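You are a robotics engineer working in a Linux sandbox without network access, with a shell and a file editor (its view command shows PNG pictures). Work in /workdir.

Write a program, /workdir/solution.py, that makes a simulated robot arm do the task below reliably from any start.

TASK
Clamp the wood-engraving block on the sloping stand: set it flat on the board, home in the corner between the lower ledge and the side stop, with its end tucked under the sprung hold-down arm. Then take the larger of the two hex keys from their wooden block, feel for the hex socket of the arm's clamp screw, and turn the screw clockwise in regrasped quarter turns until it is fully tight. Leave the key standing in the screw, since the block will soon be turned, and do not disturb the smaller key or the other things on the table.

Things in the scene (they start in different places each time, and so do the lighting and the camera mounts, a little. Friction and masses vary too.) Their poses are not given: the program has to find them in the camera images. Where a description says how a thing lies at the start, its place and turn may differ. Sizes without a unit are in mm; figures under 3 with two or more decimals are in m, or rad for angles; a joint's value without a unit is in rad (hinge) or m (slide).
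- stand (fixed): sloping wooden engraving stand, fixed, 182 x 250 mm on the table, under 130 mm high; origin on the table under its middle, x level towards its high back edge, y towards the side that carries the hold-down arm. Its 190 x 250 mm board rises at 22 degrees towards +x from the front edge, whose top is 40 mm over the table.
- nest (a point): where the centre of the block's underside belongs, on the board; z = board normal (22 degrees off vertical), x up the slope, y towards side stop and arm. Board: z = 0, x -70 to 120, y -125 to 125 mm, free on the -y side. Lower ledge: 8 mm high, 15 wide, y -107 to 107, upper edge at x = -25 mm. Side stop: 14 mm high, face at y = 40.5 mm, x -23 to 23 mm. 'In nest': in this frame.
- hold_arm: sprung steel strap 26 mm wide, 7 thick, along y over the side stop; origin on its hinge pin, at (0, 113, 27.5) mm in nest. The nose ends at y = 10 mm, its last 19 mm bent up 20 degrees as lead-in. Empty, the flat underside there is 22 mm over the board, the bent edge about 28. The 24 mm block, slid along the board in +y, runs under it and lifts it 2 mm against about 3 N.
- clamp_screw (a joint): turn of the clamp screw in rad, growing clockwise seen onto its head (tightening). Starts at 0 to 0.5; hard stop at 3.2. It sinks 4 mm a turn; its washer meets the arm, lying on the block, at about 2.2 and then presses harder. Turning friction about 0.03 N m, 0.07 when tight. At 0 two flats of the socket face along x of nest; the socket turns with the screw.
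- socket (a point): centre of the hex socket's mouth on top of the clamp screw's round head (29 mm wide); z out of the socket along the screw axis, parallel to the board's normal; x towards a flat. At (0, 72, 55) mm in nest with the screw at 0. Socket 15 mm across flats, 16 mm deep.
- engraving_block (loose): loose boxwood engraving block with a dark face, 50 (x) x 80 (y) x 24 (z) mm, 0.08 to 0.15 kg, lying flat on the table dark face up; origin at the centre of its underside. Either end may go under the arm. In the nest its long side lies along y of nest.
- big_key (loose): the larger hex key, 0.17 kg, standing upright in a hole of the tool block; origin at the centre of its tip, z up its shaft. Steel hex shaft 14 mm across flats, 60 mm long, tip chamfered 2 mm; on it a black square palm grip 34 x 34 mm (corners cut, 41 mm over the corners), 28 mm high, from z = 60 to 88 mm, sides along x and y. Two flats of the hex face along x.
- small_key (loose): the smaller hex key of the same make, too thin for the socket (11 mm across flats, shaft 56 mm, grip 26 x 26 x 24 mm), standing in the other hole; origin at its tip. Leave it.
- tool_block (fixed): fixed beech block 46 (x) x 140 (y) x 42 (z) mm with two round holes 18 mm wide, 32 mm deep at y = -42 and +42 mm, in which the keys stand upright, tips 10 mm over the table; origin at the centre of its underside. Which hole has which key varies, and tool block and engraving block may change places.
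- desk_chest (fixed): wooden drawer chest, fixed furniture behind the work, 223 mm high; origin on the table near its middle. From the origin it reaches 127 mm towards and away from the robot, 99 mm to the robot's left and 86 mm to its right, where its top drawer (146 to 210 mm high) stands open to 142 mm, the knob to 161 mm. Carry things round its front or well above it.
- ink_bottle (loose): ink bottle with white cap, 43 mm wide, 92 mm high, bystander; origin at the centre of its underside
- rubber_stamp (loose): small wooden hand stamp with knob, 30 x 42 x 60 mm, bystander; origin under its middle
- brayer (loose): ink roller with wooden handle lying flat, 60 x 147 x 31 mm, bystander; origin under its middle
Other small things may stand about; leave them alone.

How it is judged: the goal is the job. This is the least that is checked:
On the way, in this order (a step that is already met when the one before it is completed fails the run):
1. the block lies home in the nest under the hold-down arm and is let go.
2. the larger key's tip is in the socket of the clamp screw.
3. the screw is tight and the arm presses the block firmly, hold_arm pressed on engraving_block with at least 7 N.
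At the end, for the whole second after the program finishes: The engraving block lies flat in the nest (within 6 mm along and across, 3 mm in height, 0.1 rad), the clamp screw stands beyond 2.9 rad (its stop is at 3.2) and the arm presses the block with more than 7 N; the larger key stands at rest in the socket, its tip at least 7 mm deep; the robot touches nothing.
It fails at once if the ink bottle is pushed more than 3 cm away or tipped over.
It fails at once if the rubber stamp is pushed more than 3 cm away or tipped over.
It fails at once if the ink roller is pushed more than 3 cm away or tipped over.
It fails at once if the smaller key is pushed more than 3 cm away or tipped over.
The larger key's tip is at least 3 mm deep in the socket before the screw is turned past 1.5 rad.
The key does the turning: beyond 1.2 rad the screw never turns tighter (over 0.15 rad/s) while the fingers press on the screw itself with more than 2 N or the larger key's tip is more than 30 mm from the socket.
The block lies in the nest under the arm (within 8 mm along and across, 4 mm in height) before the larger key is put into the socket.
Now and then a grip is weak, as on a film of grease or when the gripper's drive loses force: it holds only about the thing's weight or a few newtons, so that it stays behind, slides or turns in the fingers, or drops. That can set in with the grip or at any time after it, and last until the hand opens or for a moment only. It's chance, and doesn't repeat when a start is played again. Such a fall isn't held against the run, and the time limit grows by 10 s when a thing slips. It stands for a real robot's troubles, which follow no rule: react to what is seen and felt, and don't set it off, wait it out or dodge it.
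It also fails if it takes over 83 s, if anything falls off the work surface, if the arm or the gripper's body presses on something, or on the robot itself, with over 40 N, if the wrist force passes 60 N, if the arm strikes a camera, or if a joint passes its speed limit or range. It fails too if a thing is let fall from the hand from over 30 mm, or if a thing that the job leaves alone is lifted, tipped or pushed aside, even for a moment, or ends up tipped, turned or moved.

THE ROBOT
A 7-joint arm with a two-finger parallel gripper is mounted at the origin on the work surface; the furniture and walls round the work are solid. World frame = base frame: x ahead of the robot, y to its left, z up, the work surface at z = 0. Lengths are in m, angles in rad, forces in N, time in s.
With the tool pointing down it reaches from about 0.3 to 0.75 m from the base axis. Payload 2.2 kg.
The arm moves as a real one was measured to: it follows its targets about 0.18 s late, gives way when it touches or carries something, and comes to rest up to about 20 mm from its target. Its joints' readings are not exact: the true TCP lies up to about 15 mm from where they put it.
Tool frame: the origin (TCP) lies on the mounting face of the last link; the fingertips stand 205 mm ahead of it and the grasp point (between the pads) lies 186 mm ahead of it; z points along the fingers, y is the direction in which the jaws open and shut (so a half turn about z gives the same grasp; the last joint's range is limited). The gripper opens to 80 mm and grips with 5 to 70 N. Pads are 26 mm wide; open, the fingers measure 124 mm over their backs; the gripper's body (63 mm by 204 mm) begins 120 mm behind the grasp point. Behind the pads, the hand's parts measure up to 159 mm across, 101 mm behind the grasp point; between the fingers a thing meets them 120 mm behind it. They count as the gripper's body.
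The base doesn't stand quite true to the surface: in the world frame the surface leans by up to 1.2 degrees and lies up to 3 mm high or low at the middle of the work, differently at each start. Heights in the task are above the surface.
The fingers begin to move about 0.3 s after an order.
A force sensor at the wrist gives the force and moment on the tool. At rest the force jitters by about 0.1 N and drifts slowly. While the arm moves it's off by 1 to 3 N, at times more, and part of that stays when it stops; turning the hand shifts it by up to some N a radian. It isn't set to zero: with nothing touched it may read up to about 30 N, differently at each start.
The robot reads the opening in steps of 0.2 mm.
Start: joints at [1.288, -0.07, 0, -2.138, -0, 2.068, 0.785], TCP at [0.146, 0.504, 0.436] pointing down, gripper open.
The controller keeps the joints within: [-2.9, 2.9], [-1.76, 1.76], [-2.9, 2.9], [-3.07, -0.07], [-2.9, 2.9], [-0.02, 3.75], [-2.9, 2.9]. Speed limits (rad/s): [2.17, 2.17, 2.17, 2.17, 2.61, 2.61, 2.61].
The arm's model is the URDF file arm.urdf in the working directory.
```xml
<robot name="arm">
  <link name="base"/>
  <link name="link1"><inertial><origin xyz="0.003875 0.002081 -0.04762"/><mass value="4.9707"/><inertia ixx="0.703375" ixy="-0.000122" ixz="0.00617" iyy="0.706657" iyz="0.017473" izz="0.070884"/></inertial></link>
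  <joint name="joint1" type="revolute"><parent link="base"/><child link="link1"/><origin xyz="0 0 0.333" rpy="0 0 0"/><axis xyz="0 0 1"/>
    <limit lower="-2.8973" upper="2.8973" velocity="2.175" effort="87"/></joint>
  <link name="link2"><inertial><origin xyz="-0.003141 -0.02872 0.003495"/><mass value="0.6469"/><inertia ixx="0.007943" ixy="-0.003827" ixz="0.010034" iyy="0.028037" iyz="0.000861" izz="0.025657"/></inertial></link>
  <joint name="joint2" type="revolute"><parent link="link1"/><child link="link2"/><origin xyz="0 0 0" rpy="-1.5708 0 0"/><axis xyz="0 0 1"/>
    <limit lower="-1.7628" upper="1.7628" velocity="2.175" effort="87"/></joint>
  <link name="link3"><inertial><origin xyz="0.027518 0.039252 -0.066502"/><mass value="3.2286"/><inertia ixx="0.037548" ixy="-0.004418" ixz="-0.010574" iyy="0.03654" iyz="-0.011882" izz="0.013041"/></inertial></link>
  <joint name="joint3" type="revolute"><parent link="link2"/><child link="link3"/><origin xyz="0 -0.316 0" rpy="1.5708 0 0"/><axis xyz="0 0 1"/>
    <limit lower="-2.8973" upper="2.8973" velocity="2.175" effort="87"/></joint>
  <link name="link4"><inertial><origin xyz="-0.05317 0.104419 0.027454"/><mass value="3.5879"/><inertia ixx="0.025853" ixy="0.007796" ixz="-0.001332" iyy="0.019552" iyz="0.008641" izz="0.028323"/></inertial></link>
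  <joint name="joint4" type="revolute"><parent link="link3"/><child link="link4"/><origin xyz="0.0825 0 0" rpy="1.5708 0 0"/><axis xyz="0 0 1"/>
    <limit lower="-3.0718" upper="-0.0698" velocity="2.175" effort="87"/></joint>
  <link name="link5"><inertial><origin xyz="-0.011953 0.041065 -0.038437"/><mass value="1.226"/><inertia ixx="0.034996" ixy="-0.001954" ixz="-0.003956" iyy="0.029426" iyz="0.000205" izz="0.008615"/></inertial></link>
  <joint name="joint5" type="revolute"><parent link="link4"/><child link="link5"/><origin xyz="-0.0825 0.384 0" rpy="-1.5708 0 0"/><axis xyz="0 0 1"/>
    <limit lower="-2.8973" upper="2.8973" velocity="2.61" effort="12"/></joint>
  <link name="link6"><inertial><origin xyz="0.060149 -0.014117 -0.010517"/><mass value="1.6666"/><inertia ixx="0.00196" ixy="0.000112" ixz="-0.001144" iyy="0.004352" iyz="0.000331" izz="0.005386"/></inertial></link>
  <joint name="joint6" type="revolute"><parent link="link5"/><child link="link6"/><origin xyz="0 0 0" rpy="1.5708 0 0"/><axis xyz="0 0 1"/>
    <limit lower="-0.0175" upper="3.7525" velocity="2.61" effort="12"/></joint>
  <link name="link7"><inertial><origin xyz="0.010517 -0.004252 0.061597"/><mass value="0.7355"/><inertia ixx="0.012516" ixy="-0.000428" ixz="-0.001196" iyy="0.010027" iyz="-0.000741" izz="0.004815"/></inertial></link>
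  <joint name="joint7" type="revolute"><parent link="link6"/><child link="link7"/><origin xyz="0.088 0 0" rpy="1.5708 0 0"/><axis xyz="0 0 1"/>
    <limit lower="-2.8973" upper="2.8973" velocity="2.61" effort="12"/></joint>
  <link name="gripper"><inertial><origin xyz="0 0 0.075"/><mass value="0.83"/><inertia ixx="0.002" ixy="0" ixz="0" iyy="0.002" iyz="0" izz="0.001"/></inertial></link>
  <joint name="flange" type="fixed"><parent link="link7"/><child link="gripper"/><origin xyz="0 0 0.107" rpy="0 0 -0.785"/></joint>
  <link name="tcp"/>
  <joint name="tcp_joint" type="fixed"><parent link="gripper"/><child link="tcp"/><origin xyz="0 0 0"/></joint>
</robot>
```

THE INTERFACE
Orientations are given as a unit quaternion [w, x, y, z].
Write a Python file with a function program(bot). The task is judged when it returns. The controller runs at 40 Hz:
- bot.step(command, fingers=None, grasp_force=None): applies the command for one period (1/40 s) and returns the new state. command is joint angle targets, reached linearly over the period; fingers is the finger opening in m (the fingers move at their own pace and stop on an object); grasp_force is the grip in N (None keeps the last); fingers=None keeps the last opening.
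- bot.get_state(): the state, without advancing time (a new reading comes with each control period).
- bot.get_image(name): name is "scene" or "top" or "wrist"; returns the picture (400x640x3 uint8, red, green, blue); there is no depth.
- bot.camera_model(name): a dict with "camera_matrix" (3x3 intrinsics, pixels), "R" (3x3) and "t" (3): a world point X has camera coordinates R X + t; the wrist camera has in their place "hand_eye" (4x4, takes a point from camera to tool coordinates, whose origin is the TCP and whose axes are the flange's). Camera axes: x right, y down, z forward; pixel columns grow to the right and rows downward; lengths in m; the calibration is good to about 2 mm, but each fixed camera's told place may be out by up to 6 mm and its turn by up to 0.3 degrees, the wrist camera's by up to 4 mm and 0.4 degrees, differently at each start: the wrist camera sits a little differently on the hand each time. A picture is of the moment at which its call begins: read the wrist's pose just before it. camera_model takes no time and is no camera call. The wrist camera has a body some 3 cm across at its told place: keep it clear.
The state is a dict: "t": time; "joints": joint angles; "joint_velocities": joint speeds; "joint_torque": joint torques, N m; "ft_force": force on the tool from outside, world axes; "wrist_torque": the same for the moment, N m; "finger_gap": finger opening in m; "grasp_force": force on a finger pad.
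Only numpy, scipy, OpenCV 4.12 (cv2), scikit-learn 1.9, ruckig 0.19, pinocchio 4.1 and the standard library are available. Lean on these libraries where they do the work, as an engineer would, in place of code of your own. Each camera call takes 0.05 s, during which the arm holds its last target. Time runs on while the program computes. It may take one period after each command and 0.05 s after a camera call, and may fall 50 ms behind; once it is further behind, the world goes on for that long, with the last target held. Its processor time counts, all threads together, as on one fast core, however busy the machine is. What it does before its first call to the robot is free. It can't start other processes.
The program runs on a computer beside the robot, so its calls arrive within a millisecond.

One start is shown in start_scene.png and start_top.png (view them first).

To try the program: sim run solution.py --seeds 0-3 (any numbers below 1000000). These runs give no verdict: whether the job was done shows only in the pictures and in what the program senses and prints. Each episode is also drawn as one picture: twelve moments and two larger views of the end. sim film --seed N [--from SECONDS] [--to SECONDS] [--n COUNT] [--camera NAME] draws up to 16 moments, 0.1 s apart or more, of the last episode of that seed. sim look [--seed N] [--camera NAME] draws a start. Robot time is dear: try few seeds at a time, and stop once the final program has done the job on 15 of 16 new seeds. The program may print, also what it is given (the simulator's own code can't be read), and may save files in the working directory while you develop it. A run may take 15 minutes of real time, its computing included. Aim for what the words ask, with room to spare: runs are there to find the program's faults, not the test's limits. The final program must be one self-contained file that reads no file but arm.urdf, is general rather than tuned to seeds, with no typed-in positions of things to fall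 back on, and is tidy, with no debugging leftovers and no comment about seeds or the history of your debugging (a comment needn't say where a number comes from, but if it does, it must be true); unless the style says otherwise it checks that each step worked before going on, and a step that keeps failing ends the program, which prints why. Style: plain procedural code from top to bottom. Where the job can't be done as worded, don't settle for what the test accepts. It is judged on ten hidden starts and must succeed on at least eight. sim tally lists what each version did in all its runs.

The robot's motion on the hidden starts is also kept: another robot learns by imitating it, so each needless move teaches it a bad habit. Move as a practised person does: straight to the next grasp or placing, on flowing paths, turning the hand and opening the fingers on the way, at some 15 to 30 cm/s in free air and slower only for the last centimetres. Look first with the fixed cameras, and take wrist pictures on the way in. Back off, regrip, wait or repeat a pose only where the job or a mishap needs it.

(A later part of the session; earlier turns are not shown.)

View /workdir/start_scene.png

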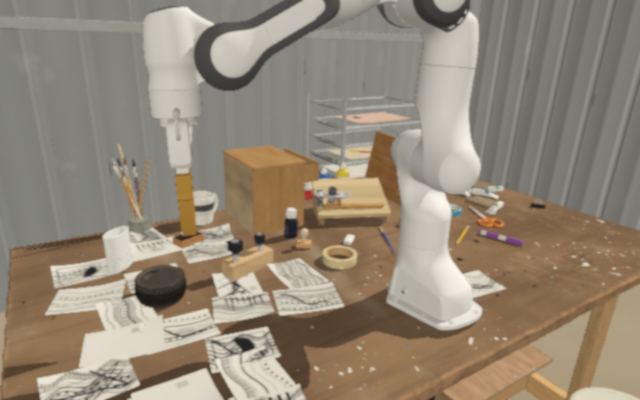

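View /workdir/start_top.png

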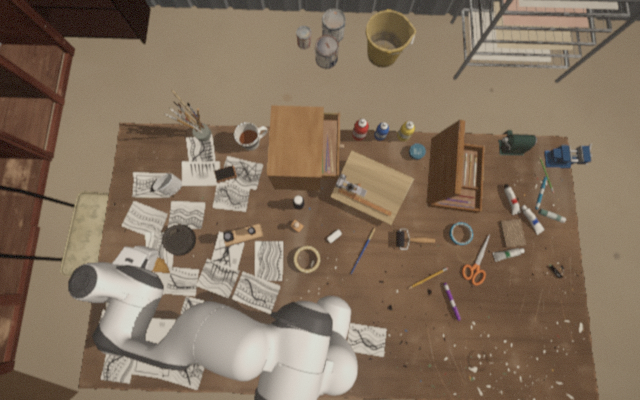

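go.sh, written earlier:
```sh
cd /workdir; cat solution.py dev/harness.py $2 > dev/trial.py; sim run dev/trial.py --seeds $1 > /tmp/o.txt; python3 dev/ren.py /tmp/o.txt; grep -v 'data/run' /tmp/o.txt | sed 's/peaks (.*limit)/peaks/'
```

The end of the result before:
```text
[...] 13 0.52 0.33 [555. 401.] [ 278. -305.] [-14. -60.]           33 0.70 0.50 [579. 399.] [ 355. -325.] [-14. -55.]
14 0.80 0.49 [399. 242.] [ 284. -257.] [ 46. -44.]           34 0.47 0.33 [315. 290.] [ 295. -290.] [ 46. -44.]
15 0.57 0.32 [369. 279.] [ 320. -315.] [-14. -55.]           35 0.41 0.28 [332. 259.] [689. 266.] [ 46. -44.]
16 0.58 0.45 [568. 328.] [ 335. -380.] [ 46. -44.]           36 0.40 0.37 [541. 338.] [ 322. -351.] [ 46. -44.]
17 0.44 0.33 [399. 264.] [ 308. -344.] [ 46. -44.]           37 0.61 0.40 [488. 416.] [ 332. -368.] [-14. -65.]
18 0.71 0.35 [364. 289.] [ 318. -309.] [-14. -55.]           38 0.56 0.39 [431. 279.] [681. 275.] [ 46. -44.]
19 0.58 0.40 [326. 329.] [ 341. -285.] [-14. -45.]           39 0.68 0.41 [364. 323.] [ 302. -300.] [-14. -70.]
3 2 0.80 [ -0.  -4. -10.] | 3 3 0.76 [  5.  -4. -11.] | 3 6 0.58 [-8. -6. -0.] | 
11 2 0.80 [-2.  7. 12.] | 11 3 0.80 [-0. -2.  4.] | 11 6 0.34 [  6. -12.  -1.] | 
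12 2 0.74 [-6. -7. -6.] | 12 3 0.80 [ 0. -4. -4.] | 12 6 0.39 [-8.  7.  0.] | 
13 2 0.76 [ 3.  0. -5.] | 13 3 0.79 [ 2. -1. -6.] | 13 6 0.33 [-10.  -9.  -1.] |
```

```bash
cd /workdir && cat -n solution.py
```

```bash
cd /workdir && cat dev/harness.py dev/go.sh dev/a11.py dev/show.py; sim tally
```

```text
     1	"""Clamp the engraving block on the stand and tighten the clamp screw with the larger hex key."""
     2	from types import SimpleNamespace
     3	
     4	import cv2
     5	import numpy as np
     6	import pinocchio as pin
     7	import ruckig
     8	from numpy.linalg import inv, norm
     9	from scipy.spatial.transform import Rotation
    10	
    11	cv2.setNumThreads(1)
    12	
    13	MM = 1e-3
    14	DT = 1 / 40
    15	QUARTER, SIXTH = np.pi / 2, np.pi / 3
    16	
    17	
    18	class Mishap(Exception):
    19	    """A step went wrong and can be tried again; nothing hangs in the fingers."""
    20	
    21	
    22	class Failure(Exception):
    23	    """The job cannot go on."""
    24	
    25	
    26	# ---------------------------------------------------------------- geometry
    27	
    28	def pose(position=(0, 0, 0), rotvec=(0, 0, 0)):
    29	    T = np.eye(4)
    30	    T[:3, :3] = Rotation.from_rotvec(rotvec).as_matrix()
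    31	    T[:3, 3] = position
    32	    return T
    33	
    34	
    35	def shift(x=0, y=0, z=0):
    36	    """Translation given in millimetres."""
    37	    return pose(np.array([x, y, z]) * MM)
    38	
    39	
    40	def spin(angle):
    41	    return pose(rotvec=(0, 0, angle))
    42	
    43	
    44	def apply(T, points):
    45	    return np.asarray(points) @ T[:3, :3].T + T[:3, 3]
    46	
    47	
    48	def heading(T):
    49	    return np.arctan2(T[1, 0], T[0, 0])
    50	
    51	
    52	def tilt(T):
    53	    return np.arccos(np.clip(T[2, 2], -1, 1))
    54	
    55	
    56	def offset(frame, T):
    57	    """Position of T in frame, in millimetres."""
    58	    return (inv(frame) @ T)[:3, 3] / MM
    59	
    60	
    61	def nearest(angle, wanted, period):
    62	    """The angle, changed by whole periods to lie nearest `wanted`."""
    63	    return angle + period * np.round((wanted - angle) / period)
    64	
    65	
    66	def turned_towards(T, wanted, period):
    67	    return T @ spin(nearest(heading(T), wanted, period) - heading(T))
    68	
    69	
    70	def grid(xs, ys, z):
    71	    return np.array([(x, y, z) for x in xs for y in ys], float) * MM
    72	
    73	
    74	def prism(corners, *heights):
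    75	    return np.array([(x, y, z) for z in heights for x, y in corners], float) * MM
    76	
    77	
    78	def polygon(radius, count, phase=0):
    79	    angles = phase + np.arange(count) * 2 * np.pi / count
    80	    return radius * np.c_[np.cos(angles), np.sin(angles)]
    81	
    82	
    83	def surround(x, y, z):
    84	    """Four rows of points, one on each side of a rectangle."""
    85	    along = np.linspace(-0.8, 0.8, 5)
    86	    return [grid([-x], along * y, z), grid([x], along * y, z), grid(along * x, [-y], z), grid(along * x, [y], z)]
    87	
    88	
    89	SLOPE = np.radians(22)
    90	NEST_IN_STAND = pose((-25 * MM * np.cos(SLOPE), 0, (40 + 70 * np.sin(SLOPE)) * MM), (0, -SLOPE, 0))
    91	SOCKET_IN_NEST = shift(0, 72, 55)
    92	
    93	# The hand frame lies at the grasp point: x along the jaws, y towards the camera, z up the fingers.
    94	TOOL_IN_HAND = np.array([[0, 1, 0, 0], [1, 0, 0, 0], [0, 0, -1, 186 * MM], [0, 0, 0, 1]])
    95	BLOCK_GRASP = shift(z=31)   # fingertips 12 mm above the underside, clear of the ledge
    96	KEY_GRASP = shift(z=81)     # fingertips at the lower edge of the palm grip
    97	BLOCK_WIDTH, KEY_WIDTH, REGRASP_GAP = 50 * MM, 34 * MM, 52 * MM
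    98	CAP_IN_KEY = shift(z=88)
    99	LEAN = 0.14   # the key is turned leaning down the slope, as it stands: it then bears more torque before it rides over
   100	
   101	
   102	# ---------------------------------------------------------------- finding things in the top picture
   103	
   104	def project(P, points):
   105	    h = points @ P[:, :3].T + P[:, 3]
   106	    return h[..., :2] / h[..., 2:]
   107	
   108	
   109	def sample(image, pixels):
   110	    return cv2.remap(image, pixels.astype(np.float32), None, cv2.INTER_LINEAR, borderValue=(np.nan,) * 3)
   111	
   112	
   113	def block_score(face, inside, outside):
   114	    sides = np.clip(outside - inside, -0.3, 0.8).reshape(4, 5, -1).mean(1)
   115	    return 0.5 * (sides.mean(0) + sides.min(0)) - 0.5 * (face.max(0) - np.median(inside, 0)).clip(0)
   116	
   117	
   118	def holder_score(middle, rim, key_a, key_b, *sides):
   119	    return (middle.mean(0) - middle.std(0) + rim.mean(0) - np.maximum(key_a.mean(0), key_b.mean(0))
   120	            - np.max([side.mean(0) for side in sides], 0))
   121	
   122	
   123	def stand_score(board, arm, *sides):
   124	    return board.mean(0) - board.std(0) - 0.4 * arm.mean(0) - 0.6 * np.vstack(sides).mean(0)
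   125	
   126	
   127	def chest_score(top, *sides):
   128	    return top.mean(0) - top.std(0) - np.vstack(sides).mean(0)
   129	
   130	
   131	# Groups of points on and round each thing, in the order in which its score takes them.
   132	BLOCK_PROBES = [grid([-6, 6], [-20, 0, 20], 24), np.vstack(surround(16, 31, 24)), np.vstack(surround(30, 45, 24))]
   133	HOLDER_PROBES = [grid([-16, 0, 16], [-10, 0, 10], 42), grid([-17, 17], [-63, -25, 25, 63], 42),
   134	                 grid([-6, 6], [-48, -36], 85), grid([-6, 6], [36, 48], 85)] + surround(35, 82, 35)
   135	STAND_PROBES = [apply(NEST_IN_STAND, points) for points in
   136	                [np.vstack([grid([-60, 50, 110], [-115, -60, 0, 60, 115], 0), grid([0], [-115, -60, -15], 0)]),
   137	                 grid([-6, 6], [20, 45, 70, 95, 115], 32)] + [apply(shift(25), side) for side in surround(107, 137, 0)]]
   138	CHEST_PROBES = [grid([-118, -40, 40, 118], [-77, 0, 90], 223), grid([-138, 138], [-60, 0, 70], 223),
   139	                grid([-90, 0, 90], [-100, 110], 223)]
   140	
   141	
   142	def best_placing(channel, P, probes, score, spots, yaws):
   143	    points, cuts = np.vstack(probes), np.cumsum([len(group) for group in probes])[:-1]
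   144	    origins = (spots @ P[:, :3].T + P[:, 3]).astype(np.float32)
   145	    best = (None, -np.inf)
   146	    for yaw in yaws:
   147	        h = origins + (apply(spin(yaw), points) @ P[:, :3].T).astype(np.float32)[:, None]
   148	        scores = np.nan_to_num(score(*np.split(sample(channel, h[..., :2] / h[..., 2:]), cuts)), nan=-1)
   149	        if scores.max() > best[1]:
   150	            best = (pose(spots[scores.argmax()], (0, 0, yaw)), scores.max())
   151	    return best
   152	
   153	
   154	def search(channel, P, probes, score, step, yaws, area=((0.25, 0.8), (-0.6, 0.6)), bright=True):
   155	    """Pose and score of the best match in an area of the plane z = 0; by default all that the arm reaches."""
   156	    (x0, x1), (y0, y1) = area
   157	    spots = np.mgrid[x0:x1:step, y0:y1:step, 0:1].reshape(3, -1).T
   158	    level = sample(channel, project(P, spots[None] + (0, 0, probes[0][:, 2].mean())))[0]
   159	    level = np.nan_to_num(level if bright else -level, nan=-np.inf)
   160	    T, _ = best_placing(channel, P, probes, score, spots[np.argsort(level)[-len(spots) // 6:]], yaws)
   161	    nearby = T[:3, 3] + np.mgrid[-4:5, -4:5, 0:1].reshape(3, -1).T * step / 4
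   162	    return best_placing(channel, P, probes, score, nearby, heading(T) + np.linspace(-0.2, 0.2, 13))
   163	
   164	
   165	def channels(image):
   166	    """Two views of a picture: how far from black each pixel is, and how much like pale wood."""
   167	    r, g, b = cv2.split(cv2.GaussianBlur(image.astype(np.float32), (0, 0), 0.7))
   168	    return np.log(g + 2 * abs(r - b) + 20), np.sqrt(np.maximum(g - b, 0) * g)
   169	
   170	
   171	def search_block(image, P, **where):
   172	    return search(channels(image)[0], P, BLOCK_PROBES, block_score, 5 * MM, np.arange(0, np.pi, 0.15), bright=False, **where)
   173	
   174	
   175	def top_picture(bot):
   176	    camera = bot.camera_model("top")
   177	    return bot.get_image("top"), np.array(camera["camera_matrix"]) @ np.c_[camera["R"], camera["t"]]
   178	
   179	
   180	def survey(bot):
   181	    """Rough poses of everything the job needs."""
   182	    image, P = top_picture(bot)
   183	    warm, wood = channels(image)
   184	    block, block_match = search_block(image, P)
   185	    holder, holder_match = search(wood, P, HOLDER_PROBES, holder_score, 6 * MM, np.arange(0, np.pi, 0.15))
   186	    stand, stand_match = search(wood, P, STAND_PROBES, stand_score, 10 * MM, np.arange(-np.pi, np.pi, 0.12))
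   187	    chest, chest_match = search(wood, P, CHEST_PROBES, chest_score, 10 * MM, [0])
   188	    for name, match, least in (("block", block_match, 0.15), ("tool block", holder_match, 20),
   189	                               ("stand", stand_match, 10), ("chest", chest_match, 10)):
   190	        if match < least:
   191	            raise Failure(f"the {name} is not to be seen in the top picture")
   192	    nest, _ = refine(SimpleNamespace(features=features(image), P=P), STAND, stand @ NEST_IN_STAND, ON_THE_TABLE)
   193	    ring = prism(polygon(16, 16), 80)   # black on the larger key, past the rim of the smaller one
   194	    key = min((holder @ shift(0, y, 10) for y in (-42, 42)),
   195	              key=lambda place: sample(warm, project(P, apply(place, ring)[None])).mean())
   196	    return SimpleNamespace(block=block, key=key, nest=nest, chest_in_nest=inv(nest) @ chest, screw=None)
   197	
   198	
   199	# ---------------------------------------------------------------- fitting outlines in wrist pictures
   200	
   201	# A model is a list of convex parts: (corners, change of the features on leaving the part, point spacing in mm).
   202	DARK, LIGHT, RED, PALE, GREY, YELLOW = np.array(
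   203	    [(1, 0, 0), (-1, 0, 0), (0, -4, 0), (-0.2, 3, 0), (0, 0, 2), (0, 0, -1.5)], np.float32)
   204	
   205	
   206	def key_model():
   207	    """The larger key's bevelled palm grip and its steel cap."""
   208	    def section(half, cut):
   209	        return [(sx * x, sy * y) for sx in (-1, 1) for sy in (-1, 1) for x, y in ((half, cut), (cut, half))]
   210	    grip = np.vstack([prism(section(17, 11.6), 63, 85), prism(section(14, 10.4), 60, 88)])
   211	    return [(grip, DARK, 3), (prism(polygon(10.5, 24), 88.3), LIGHT, 3)]
   212	
   213	
   214	def shaft_model(phase):
   215	    """Lower end of the larger key's shaft, measured from the cap, with a flat facing at the angle `phase` from x."""
   216	    return [(prism(polygon(8.08, 6, phase + SIXTH / 2), -86, -58), GREY, 1)]
   217	
   218	
   219	def finger_model(gap, profile):
   220	    """Both fingers, in the tool frame; the profile lists (thickness, distance from the TCP)."""
   221	    return [(np.array([(x, side * (gap / MM / 2 + y), z) for x in (-13, 13) for y, z in profile]) * MM, YELLOW, 3)
   222	            for side in (-1, 1)]
   223	
   224	
   225	FINGERTIP = ((0.4, 205), (1.2, 205), (0.4, 150), (18.4, 170))
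   226	WHOLE_FINGER = ((0, 205), (2, 205), (20, 170), (46, 120), (70, 70), (0, 70))
   227	BLOCK = [(grid([-23, 23], [-38, 38], 24), DARK, 4)]
   228	BLOCK_BODY = [(np.vstack([grid([-25, 25], [-40, 40], z) for z in (0, 24)]), DARK, 4)]
   229	BIG_KEY = key_model()
   230	STAND = [(grid([-70, 120], [-125, 125], 0), PALE, 12),
   231	         (np.vstack([grid([-40, -25], [-107, 107], z) for z in (0, 8)]), RED, 12),
   232	         (apply(SOCKET_IN_NEST, prism(polygon(14.5, 24), -12, 0)), DARK, 3)]
   233	
   234	# How far a fit may move a pose: standard deviations of x, y, z in metres and of the three turns in radians.
   235	ON_THE_TABLE = (0.02, 0.02, 0.001, 0.001, 0.001, 0.1)
   236	UPRIGHT = (0.02, 0.02, 0.01, 0.005, 0.005, 0.3)
   237	FREE = (0.02, 0.02, 0.02, 0.03, 0.03, 0.1)
   238	SEEN_BEFORE = (0.003, 0.003, 0.002, 0.003, 0.003, 0.005)
   239	BETWEEN_PADS = (0.001, 0.01, 0.01, 0.03, 0.003, 0.02)
   240	IN_THE_SOCKET = (0.002, 0.002, 0.004, 0.1, 0.1, 0.3)
   241	TILTING = (1e-4, 1e-4, 1e-4, 0.02, 0.02, 1e-3)
   242	
   243	
   244	def features(image):
   245	    """Local brightness, redness and yellowness; the last two hardly change in a shadow."""
   246	    r, g, b = cv2.split(cv2.GaussianBlur(image.astype(np.float32), (0, 0), 0.7) + 12)
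   247	    warm = g + 2 * abs(r - b)
   248	    return cv2.merge([warm / cv2.blur(warm, (21, 21)), np.log(r / g), np.log(g / b)])
   249	
   250	
   251	def hide(view, model, T):
   252	    """Blank the part of the picture that the model covers, so that later fits leave it out."""
   253	    for corners, _, _ in model:
   254	        hull = cv2.convexHull(project(view.P @ T, corners).round().astype(np.int32))
   255	        cv2.fillConvexPoly(view.features, hull, (np.nan,) * 3)
   256	        cv2.polylines(view.features, [hull], True, (np.nan,) * 3, 3)
   257	
   258	
   259	def outline(model, P):
   260	    """Points on the outlines of the model's parts, their outward normals in the picture and their contrasts."""
   261	    points, normals, contrasts = [], [], []
   262	    for corners, contrast, spacing in model:
   263	        pixels = project(P, corners)
   264	        hull = cv2.convexHull(pixels.astype(np.float32), returnPoints=False)[:, 0]
   265	        for i, j in zip(hull, np.roll(hull, -1)):
   266	            edge, (du, dv) = corners[j] - corners[i], pixels[j] - pixels[i]
   267	            count = max(1, round(norm(edge) / (spacing * MM)))
   268	            points.append(corners[i] + np.outer((np.arange(count) + 0.5) / count, edge))
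   269	            normals += [np.array([dv, -du]) / np.hypot(du, dv)] * count
   270	            contrasts += [contrast] * count
   271	    return np.vstack(points), np.array(normals), np.array(contrasts)
   272	
   273	
   274	def capture(view, model, guesses, reach):
   275	    """Slide the outline of each guessed pose up to `reach` pixels over the picture and return the best pose."""
   276	    shifts = np.mgrid[-reach:reach + 1:3, -reach:reach + 1:3].reshape(2, -1).T.astype(np.float32)
   277	    best = (-np.inf, None)
   278	    for T in guesses:
   279	        points, normals, contrasts = outline(model, view.P @ T)
   280	        pixels = project(view.P @ T, points)
   281	        outside, inside = (sample(view.features, (pixels + side * normals).astype(np.float32)[:, None] + shifts)
   282	                           for side in (2.5, -2.5))
   283	        scores = np.nansum(np.clip((outside - inside) @ contrasts[..., None], -0.3, 0.5), 0)[:, 0] / len(points)
   284	        if scores.max() > best[0]:
   285	            depth = view.P[2] @ T @ np.r_[points.mean(0), 1]
   286	            best = (scores.max(), pose(np.linalg.solve(view.P[:, :3], np.r_[shifts[scores.argmax()] * depth, 0])) @ T, T)
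   287	    return best[1:]
   288	
   289	
   290	def refine(view, model, T, freedom, expected=None):
   291	    """Robust least-squares fit of the outline to the edges near it. Returns the pose and the share of it seen."""
   292	    start, stiffness = T if expected is None else expected, np.array(freedom) ** -2.0
   293	    for reach in (6, 4, 3, 2):
   294	        points, normals, contrasts = outline(model, view.P @ T)
   295	        pixels = project(view.P @ T, points)
   296	        steps = np.arange(-reach - 1, reach + 1.1, 0.5)
< truncated lines 297-588 >
...88	    return block
   589	
   590	
   591	def grasp_block(arm, things):
   592	    block = turned_towards(find_block_again(arm, things) if things.block is None else things.block,
   593	                           heading(things.nest), np.pi)
   594	    things.block = None
   595	    if chest_clearance(things, block @ BLOCK_GRASP, 70 * MM) < -5:
   596	        raise Failure("the block lies too close to the chest to be grasped")
   597	    arm.gap = 70 * MM
   598	    move(arm, block @ shift(z=150), 0.3, early=0.4)
   599	    block = sight(arm, lambda view: fit(view, BLOCK, block, UPRIGHT, 33, turns=(-0.12, 0, 0.12)))
   600	    if block is not None:
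   601	        lower(arm, block @ shift(z=68), 0.18, 0.08)
   602	        block = sight(arm, lambda view: fit(view, BLOCK, block, UPRIGHT, 12))
   603	    if block is None:
   604	        raise Mishap("the wrist camera does not find the block")
   605	    move(arm, block @ BLOCK_GRASP, 0.08, early=0.2)
   606	    close_on(arm, BLOCK_WIDTH, 30)
   607	    return block
   608	
   609	
   610	def set_block_on_board(arm, things):
   611	    """Carry the block to the board and put it down short of the hold-down arm. Returns its pose in the hand."""
   612	    held = inv(BLOCK_GRASP)
   613	    above = things.nest @ shift(3, -38, 100) @ BLOCK_GRASP
   614	    round_the_chest(arm, things, above, 180)
   615	    move(arm, above, 0.25, early=0.4)
   616	
   617	    def find_nest(view, *search_range):
   618	        hide(view, BLOCK_BODY, view.hand @ held)
   619	        return fit(view, STAND, things.nest, *search_range)
   620	
   621	    nest = sight(arm, lambda view: find_nest(view, FREE, 36, (-0.06, 0, 0.06)))
   622	    if nest is None:
   623	        raise Failure("the wrist camera does not find the stand")
   624	    things.nest = nest
   625	    lower(arm, nest @ shift(3, -38, 36) @ BLOCK_GRASP, 0.15, 0.07)
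   626	
   627	    view = look(arm)
   628	    block, seen = fit(view, BLOCK, view.hand @ held, BETWEEN_PADS, 12, (-0.2, 0, 0.2), (1, 0, 0), shift(z=18))
   629	    nest, nest_seen = find_nest(view, SEEN_BEFORE, 9)
   630	    if nest_seen > 0.45:
   631	        things.nest = nest
   632	    nest, held = things.nest, inv(view.hand) @ block
   633	    if seen < 0.45 or tilt(held) > 0.15:
   634	        arm.zero = arm.force
   635	        press(arm, nest @ shift(6, -60, -5) @ BLOCK_GRASP, 0.04, nest[:3, 2], 10)
   636	        let_go(arm, 70 * MM)
   637	        raise Mishap("the block has turned in the fingers")
   638	    lower(arm, nest @ shift(2, -37, 4) @ inv(held), 0.07, 0.015)
   639	    arm.zero = arm.force
   640	    press(arm, nest @ shift(1.5, -36, -4) @ inv(held), 0.015, nest[:3, 2], 2.5)
   641	    return held
   642	
   643	
   644	def slide_block_home(arm, things, held):
   645	    """Slide the block along the ledge to the side stop, let go, and check the result while the hand rises."""
   646	    nest = things.nest
   647	    _, y, z = offset(nest, measured(arm) @ held)
   648	    if y < -15:
   649	        move(arm, nest @ shift(-1.5, -7, z) @ inv(held), 0.045, onward=0.02 * nest[:3, 1])
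   650	    press(arm, nest @ shift(-1.5, 6, z) @ inv(held), 0.02, -nest[:3, 1], 9)
   651	    halt(arm, measured(arm))
   652	    let_go(arm, 64 * MM)
   653	    back_away(arm, 100)
   654	    carry_on(arm, 0.45)
   655	    view = look(arm)
   656	    nest, seen = fit(view, STAND, nest, SEEN_BEFORE, 9)
   657	    if seen > 0.45:
   658	        things.nest = nest
   659	    block, seen = fit(view, BLOCK, things.nest, UPRIGHT, 12)
   660	    if seen < 0.45 or np.abs(offset(things.nest, block)).max() > 3 or abs(heading(inv(things.nest) @ block)) > 0.05:
   661	        raise Mishap("the block is not home")
   662	    things.screw = screw_angle(view, things.nest)
   663	
   664	
   665	def nest_block(arm, things):
   666	    block = grasp_block(arm, things)
   667	    x, y, _ = offset(things.nest, block)
   668	    if on_the_board(things, block) and abs(x) < 40 and y > -42:
   669	        held = inv(measured(arm)) @ block
   670	        arm.zero = arm.force
   671	    else:
   672	        move(arm, block @ shift(z=160), 0.25, early=0.4)
   673	        held = set_block_on_board(arm, things)
   674	    slide_block_home(arm, things, held)
   675	
   676	
   677	# ---------------------------------------------------------------- the key
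   678	
   679	def key_in_hand(view, held):
   680	    """The key's pose in the hand now, and how well it was seen; `held` is where it sat before."""
   681	    cap, seen = refine(view, BIG_KEY[1:], view.hand @ held, BETWEEN_PADS)
   682	    if seen > 0.6 and norm(offset(view.hand @ held @ CAP_IN_KEY, cap @ CAP_IN_KEY)) < 2:
   683	        return held, seen
   684	    key, seen = fit(view, BIG_KEY, view.hand @ held, BETWEEN_PADS, 21, np.linspace(-0.3, 0.3, 5), (1, 0, 0), shift(z=74))
   685	    return inv(view.hand) @ key, seen
   686	
   687	
   688	def take_key(arm, things):
   689	    """Draw the larger key from its hole. Returns its pose in the hand and the direction of a flat of its shaft."""
   690	    above = pose(things.key[:3, 3]) @ shift(z=180)
   691	    arm.gap = 56 * MM
   692	    round_the_chest(arm, things, above, 195)
   693	    move(arm, above, 0.3, early=0.4)
   694	    key = sight(arm, lambda view: fit_key(view, things.key, UPRIGHT, 36))
   695	    if key is not None:
   696	        key = turned_towards(key, 0, QUARTER)
   697	        lower(arm, key @ shift(z=125), 0.15, 0.07)
   698	        key = sight(arm, lambda view: fit_key(view, key, UPRIGHT, 12))
   699	    if key is None:
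   700	        raise Mishap("the larger key is not standing in the tool block")
   701	    things.key = key
   702	    move(arm, key @ KEY_GRASP, 0.08, early=0.2)
   703	    close_on(arm, KEY_WIDTH, 50)
   704	
   705	    aim(arm, key @ shift(z=205), 0.18)
   706	    while offset(key @ KEY_GRASP, measured(arm))[2] < 35:
   707	        tick(arm)
   708	    view = look(arm)
   709	    found, seen = fit(view, BIG_KEY, view.hand @ inv(KEY_GRASP), BETWEEN_PADS, 18)
   710	    if seen < 0.45 or offset(view.hand @ inv(KEY_GRASP), found)[2] < -9:
   711	        move(arm, key @ KEY_GRASP @ shift(z=45), 0.15)
   712	        arm.zero = arm.force
   713	        press(arm, key @ KEY_GRASP, 0.04, key[:3, 2], 5)
   714	        let_go(arm, 56 * MM)
   715	        raise Mishap("the key slides in the fingers")
   716	    hide(view, BIG_KEY, found)
   717	    shafts = {phase: refine(view, shaft_model(phase), found @ CAP_IN_KEY, TILTING) for phase in (0, SIXTH / 2)}
   718	    phase = max(shafts, key=lambda phase: shafts[phase][1])
   719	    carry_on(arm, 0.4)
   720	    return inv(view.hand) @ shafts[phase][0] @ inv(CAP_IN_KEY), phase
   721	
   722	
   723	def on_the_key(things, angle, lean=0.0):
   724	    """Hand pose on the key in the socket, at an angle about its axis and leaning down the slope."""
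   725	    return (things.nest @ SOCKET_IN_NEST @ shift(z=-9) @ pose(rotvec=(0, -lean, 0)) @ spin(angle)
   726	            @ shift(z=-8) @ KEY_GRASP)
   727	
   728	
   729	def plan_strokes(things, phase):
   730	    """The hand's angle at which the key fits the socket, and the one at which strokes end, clear of the drawer."""
   731	    angles = np.radians(np.arange(-100, 71, 5))
   732	    room = np.array([chest_clearance(things, on_the_key(things, angle, LEAN), REGRASP_GAP) for angle in angles])
   733	
   734	    def least_room(end):
   735	        return room[(angles > end - 0.05) & (angles < end + QUARTER + 0.1)].min()
   736	
   737	    end = max(angles[angles < -0.4], key=lambda end: min(least_room(end), 15) - abs(end + 0.9))
   738	    fitting = nearest(-things.screw - phase, end + QUARTER, SIXTH)
   739	    if least_room(fitting - QUARTER) > 8:
   740	        return fitting, fitting - QUARTER
   741	    return nearest(fitting, end + QUARTER - SIXTH / 2, SIXTH), end
   742	
   743	
   744	def feel_for_socket(arm, things, held, angle, step):
   745	    """Press the key down, turning it by `step` wherever it stops short. Returns its pose in the hand once it is in."""
   746	    socket = things.nest @ SOCKET_IN_NEST
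   747	    arm.zero, arm.stiff = arm.force, False
   748	    for _ in range(5):
   749	        press(arm, socket @ shift(z=-22) @ spin(angle) @ inv(held), 0.02, socket[:3, 2], 5)
   750	        view = look(arm)
   751	        now, seen = key_in_hand(view, held)
   752	        held = now if seen > 0.45 else held
   753	        if offset(socket, view.hand @ held)[2] < -13:
   754	            return held, True
   755	        angle += step
   756	        move(arm, planned(arm) @ spin(step), 0.02)
   757	    return held, False
   758	
   759	
   760	def insert_key(arm, things, held, angle):
   761	    def hand_for(height, miss=(0, 0)):
   762	        return things.nest @ SOCKET_IN_NEST @ shift(*miss, height) @ spin(angle) @ inv(held)
   763	
   764	    round_the_chest(arm, things, hand_for(45), 225)
   765	    move(arm, hand_for(45), 0.2, early=0.3)
   766	    for miss, step in (((0, 0), -0.2), ((0, 0), 0.2), ((2, 0), -0.2), ((-1, 2), 0.2), ((-1, -2), -0.2)):
   767	        for height, speed, onward in ((20, 0.1, 0.04), (4, 0.04, 0.02)):
   768	            view = look(arm)
   769	            now, seen = key_in_hand(view, held)
   770	            held = now if seen > 0.45 else held
   771	            hide(view, BIG_KEY, view.hand @ held)
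   772	            hide(view, shaft_model(0), view.hand @ held @ CAP_IN_KEY)
   773	            nest, seen = fit(view, STAND, things.nest, SEEN_BEFORE, 9)
   774	            if seen > 0.45:
   775	                things.nest = nest
   776	            lower(arm, hand_for(height, miss), speed, onward)
   777	        held, inside = feel_for_socket(arm, things, held, angle, step)
   778	        if inside:
   779	            return
   780	        back_away(arm, 35)
   781	        carry_on(arm, 0.2)
   782	        move(arm, hand_for(35), 0.1, early=0.1)
   783	    raise Failure("the key does not go into the socket")
   784	
   785	
   786	def find_key_in_socket(view, things):
   787	    socket = things.nest @ SOCKET_IN_NEST
   788	    guess = socket @ shift(z=-17) @ pose(rotvec=(0, -0.08, 0)) @ spin(heading(inv(socket) @ view.hand))
   789	    key, seen = fit_key(view, guess, IN_THE_SOCKET, 24)
   790	    x, y, z = offset(socket, key)
   791	    return key, seen if np.hypot(x, y) < 7 and z < -8 else 0.0
   792	
   793	
   794	def fetch_key(arm, things):
   795	    held, phase = take_key(arm, things)
   796	    angle, things.stroke_end = plan_strokes(things, phase)
   797	    insert_key(arm, things, held, angle)
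   798	
   799	
   800	# ---------------------------------------------------------------- the screw
   801	
   802	def stroke(arm, hand, speed):
   803	    """Turn the key clockwise to this hand pose, or until the torque has passed its peak. Returns that peak, if any.
   804	    The torque is what the last joint gives beyond its own friction and inertia."""
   805	    aim(arm, hand, 0.05, turning=speed)
   806	    torques, peak = [], 0.0
   807	    while arm.remaining > 0.2:
   808	        before = arm.state["joint_velocities"][6]
   809	        tick(arm)
   810	        rate = arm.state["joint_velocities"][6]
   811	        if rate > 0.5 * speed:
   812	            torques.append(arm.state["joint_torque"][6] - FRICTION[6] - 0.07 * rate - 0.055 * (rate - before) / DT)
   813	        if len(torques) >= 6:
   814	            torque = np.mean(torques[-4:])
   815	            peak = max(peak, torque)
   816	            if peak > 0.18 and torque < peak - 0.03:
   817	                halt(arm, measured(arm))
   818	                return peak
   819	    return None
   820	
   821	
   822	def regrasp_key(arm, things):
   823	    """With the fingers open round the key, swing back to its next pair of flats and close on them."""
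   824	    socket = things.nest @ SOCKET_IN_NEST
   825	    key = sight(arm, lambda view: find_key_in_socket(view, things))
   826	    if key is None:
   827	        raise Failure("the key is no longer standing in the socket")
   828	    flats = heading(inv(socket) @ key)
   829	    angle = nearest(flats - 0.1, things.stroke_end + QUARTER - 0.2, QUARTER)
   830	    halt(arm, measured(arm))
   831	    arm.stiff = True
   832	    move(arm, key @ spin(angle - flats) @ KEY_GRASP, 0.05, early=0.25, turning=1.8)
   833	    close_on(arm, KEY_WIDTH, 70)
   834	    arm.stiff = False
   835	    move(arm, on_the_key(things, angle - 0.15, LEAN), 0.05, early=0.2, turning=0.8)
   836	    return angle
   837	
   838	
   839	def tighten(arm, things):
   840	    """Turn in quarter strokes until the screw is far enough round to be tight and the torque rises no further."""
   841	    socket = things.nest @ SOCKET_IN_NEST
   842	    turned, tight = things.screw, False
   843	    for number in range(7):
   844	        try:
   845	            if number == 0:
   846	                angle = heading(inv(socket) @ measured(arm))
   847	                peak = stroke(arm, planned(arm) @ spin(things.stroke_end - angle), 1.2)
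   848	            else:
   849	                angle = regrasp_key(arm, things)
   850	                peak = stroke(arm, on_the_key(things, things.stroke_end, LEAN), 0.8)
   851	            let_go(arm, REGRASP_GAP)
   852	            turned += angle - heading(inv(socket) @ measured(arm))
   853	            tight = peak is not None and peak > 0.27 and turned > 3.1
   854	            print('stroke', number, peak, turned)
   855	        except Mishap as why:
   856	            print(f"Turning the key: {why}.")
   857	            let_go(arm, REGRASP_GAP)
   858	        if tight:
   859	            break
   860	    back_away(arm, 70)
   861	    standing = sight(arm, lambda view: find_key_in_socket(view, things))
   862	    carry_on(arm, -0.2)
   863	    if not tight:
   864	        raise Failure("the key keeps slipping before the screw is tight")
   865	    if standing is None:
   866	        raise Failure("the screw is tight, but the key is not seen standing in it")
   867	
   868	
   869	# ---------------------------------------------------------------- the job
   870	
   871	def persist(name, step, arm, things):
   872	    for _ in range(4):
   873	        try:
   874	            return step(arm, things)
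   875	        except Mishap as why:
   876	            print(f"{name}: {why}.")
   877	            arm.stiff = True
   878	    raise Failure(f"{name.lower()} keeps going wrong")
   879	
   880	
   881	def program(bot):
   882	    try:
   883	        things = survey(bot)
   884	        arm = connect(bot)
   885	        calibrate_wrist_camera(arm)
   886	        persist("Nesting the block", nest_block, arm, things)
   887	        persist("Fetching the key", fetch_key, arm, things)
   888	        tighten(arm, things)
   889	        print("The block is clamped and the key stands in the screw.")
   890	    except Failure as why:
   891	        print(f"Stopped: {why}.")
```

```text

import pickle as _pk, time as _tm, builtins as _bi, traceback as _tb
np.set_printoptions(precision=2,suppress=True,linewidth=170)
_L=dict(steps=[],pics=[],fits=[],msgs=[],t=0)
_prog,_refine=program,refine
def print(*a):
    _bi.print('%.1f'%_L['t'],*[('%.2f'%x if isinstance(x,float) else x) for x in a])
def refine(view,model,T,freedom,expected=None):
    out=_refine(view,model,T,freedom,expected); _L['fits'].append((len(_L['pics'])-1,view.P,model,T,out[0],out[1],getattr(view,'hand',None))); return out
class _Bot:
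    def __init__(s,b): s.b=b; s.mem={}
    def get_state(s): return s.b.get_state()
    def camera_model(s,n): _L[n+'_m']=s.b.camera_model(n); return _L[n+'_m']
    def get_image(s,n):
        st=s.b.get_state(); im=s.b.get_image(n); _L['pics'].append((n,st,im)); return im
    def step(s,c,fingers=None,grasp_force=None):
        if 'FAULT' in globals(): fingers,grasp_force=FAULT(s.mem,_L,fingers,grasp_force)
        st=s.b.step(c,fingers=fingers,grasp_force=grasp_force); _L['t']=st['t']; _L['steps'].append((np.array(c),st,fingers)); return st
def program(bot):
    try: _prog(_Bot(bot))
    finally:
        fn='data/run_%d.pkl'%_tm.time_ns(); _pk.dump(_L,open(fn,'wb')); _bi.print(fn)
cd /workdir; cat solution.py dev/harness.py $2 > dev/trial.py; sim run dev/trial.py --seeds $1 > /tmp/o.txt; python3 dev/ren.py /tmp/o.txt; grep -v 'data/run' /tmp/o.txt | sed 's/peaks (.*limit)/peaks/'
from show import *
out=[]
for s in range(40):
    d=pickle.load(open(f'data/start_{s}.pkl','rb'))
    class B:
        camera_model=lambda _,n:d[n+'_m']; get_image=lambda _,n:d[n]; get_state=lambda _:d['state']
    t=survey(B()); img,P=top_picture(B()); T,sc=search_block(img,P)
    c=img.copy(); cv2.circle(c,tuple(int(x) for x in project(P,T[:3,3]+(0,0,.03))),15,(120,90,70),-1); T2,sc2=search_block(c,P)
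    t.screw=.25; out.append('%2d %.2f %.2f %s %s %s'%(s,sc,sc2,(T[:2,3]*1e3).round(),(T2[:2,3]*1e3).round(),np.degrees(plan_strokes(t,0)).round()))
for i in range(20): print('%-60s'%out[i],out[i+20])
for s in (3,11,12,13):
    L=load(s)
    for k in (2,3,6):
        f=[f for f in L['fits'] if f[0]==k and len(f[2])==1][0]; pl=np.eye(4) if k<6 else [g for g in L['fits'] if g[0]==6][0][4]
        T,sc=search_block(L['pics'][k][2],f[1]@pl,area=[(a-.18,a+.18) for a in (inv(pl)@f[4])[:2,3]]); print(s,k,'%.2f'%sc,offset(f[4],pl@T).round(),end=' | ')
    print()
import sys,pickle; sys.path.insert(0,'.')
from solution import *
from plot import plot
def load(s): return pickle.load(open(f'data/run_{s}.pkl','rb'))
def overlay(L,i,z=2):
    n,st,img=L['pics'][i]; im=cv2.resize((255*(img/255.)**.7).astype(np.uint8),None,fx=z,fy=z,interpolation=cv2.INTER_CUBIC)
    for k,P,model,T0,T,q,h in L['fits']:
        if k==i:
            for u in project(P@T,outline(model,P@T)[0]): cv2.circle(im,tuple(int(x*16) for x in (u+.5)*z-.5),16,(0,255,0),-1,cv2.LINE_AA,4)
    return im
if __name__=='__main__':
    L=load(sys.argv[1]); t0,t1=(float(sys.argv[2]),float(sys.argv[3])) if len(sys.argv)>2 else (0,999)
    ims=[]
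    for i,(n,st,img) in enumerate(L['pics']):
        if t0<=st['t']<=t1 and i>1:
            im=overlay(L,i)[60:660,420:920].copy() if len(sys.argv)<5 else cv2.resize(overlay(L,i),(640,400),interpolation=cv2.INTER_AREA)
            cv2.putText(im,'%d t=%.1f'%(i,st['t']),(5,22),0,.7,(255,0,0),2); ims.append(im)
    c=4 if len(sys.argv)<5 else 3
    if ims:
        ims+=[ims[0]*0]*(-len(ims)%c); cv2.imwrite('pics/t.png',np.vstack([np.hstack(ims[i:i+c]) for i in range(0,len(ims),c)])[...,::-1])
    S=[s for s in L['steps'] if t0<=s[1]['t']<=t1]; g=lambda k:np.array([s[1][k] for s in S]); t=g('t'); H=np.array([hand_pose(q) for q in g('joints')])
    loc=lambda v:np.einsum('nji,nj->ni',H[:,:3,:3],v-v[0])
    C=np.array([coordinates(h) for h in H])
    plot(t,[('pos mm',(C[:,:3]-C[0,:3])*1e3),('speed',norm(np.gradient(C[:,:3],t,axis=0),axis=1)),('euler',C[:,3:]),('F hand',loc(g('ft_force'))),('Mz',loc(g('wrist_torque'))[:,2]),('gap/grip',np.c_[g('finger_gap')*1e3,g('grasp_force')]),('v',g('joint_velocities'))],H=200)
version 1, dev/cap.py: 2 runs, on seeds 0-1; peak wrist force 0 N, highest fall 0 mm, largest shift of a thing to be left alone 0 mm
version 2, dev/cap.py: 40 runs, on seeds 0-39; peak wrist force 0 N, highest fall 0 mm, largest shift of a thing to be left alone 0 mm
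version 3, dev/ex.py: 1 runs, on seeds 3; peak wrist force 25 N, highest fall 0 mm, largest shift of a thing to be left alone 0 mm
version 4, dev/ex.py: 1 runs, on seeds 11; peak wrist force 2 N, highest fall 0 mm, largest shift of a thing to be left alone 0 mm
version 5, dev/trial.py: 1 runs, on seeds 3; peak wrist force 8 N, highest fall 1 mm, largest shift of a thing to be left alone 0 mm
version 6, dev/trial.py: 3 runs, on seeds 11-13; peak wrist force 14 N, highest fall 0 mm, largest shift of a thing to be left alone 0 mm
version 7, dev/trial.py: 2 runs, on seeds 3; peak wrist force 10 N, highest fall 0 mm, largest shift of a thing to be left alone 0 mm
version 8, dev/trial.py: 1 runs, on seeds 11; peak wrist force 26 N, highest fall 1 mm, largest shift of a thing to be left alone 0 mm
version 9, dev/trial.py: 1 runs, on seeds 11; peak wrist force 24 N, highest fall 0 mm, largest shift of a thing to be left alone 0 mm
The program as it stands hasn't run.
```

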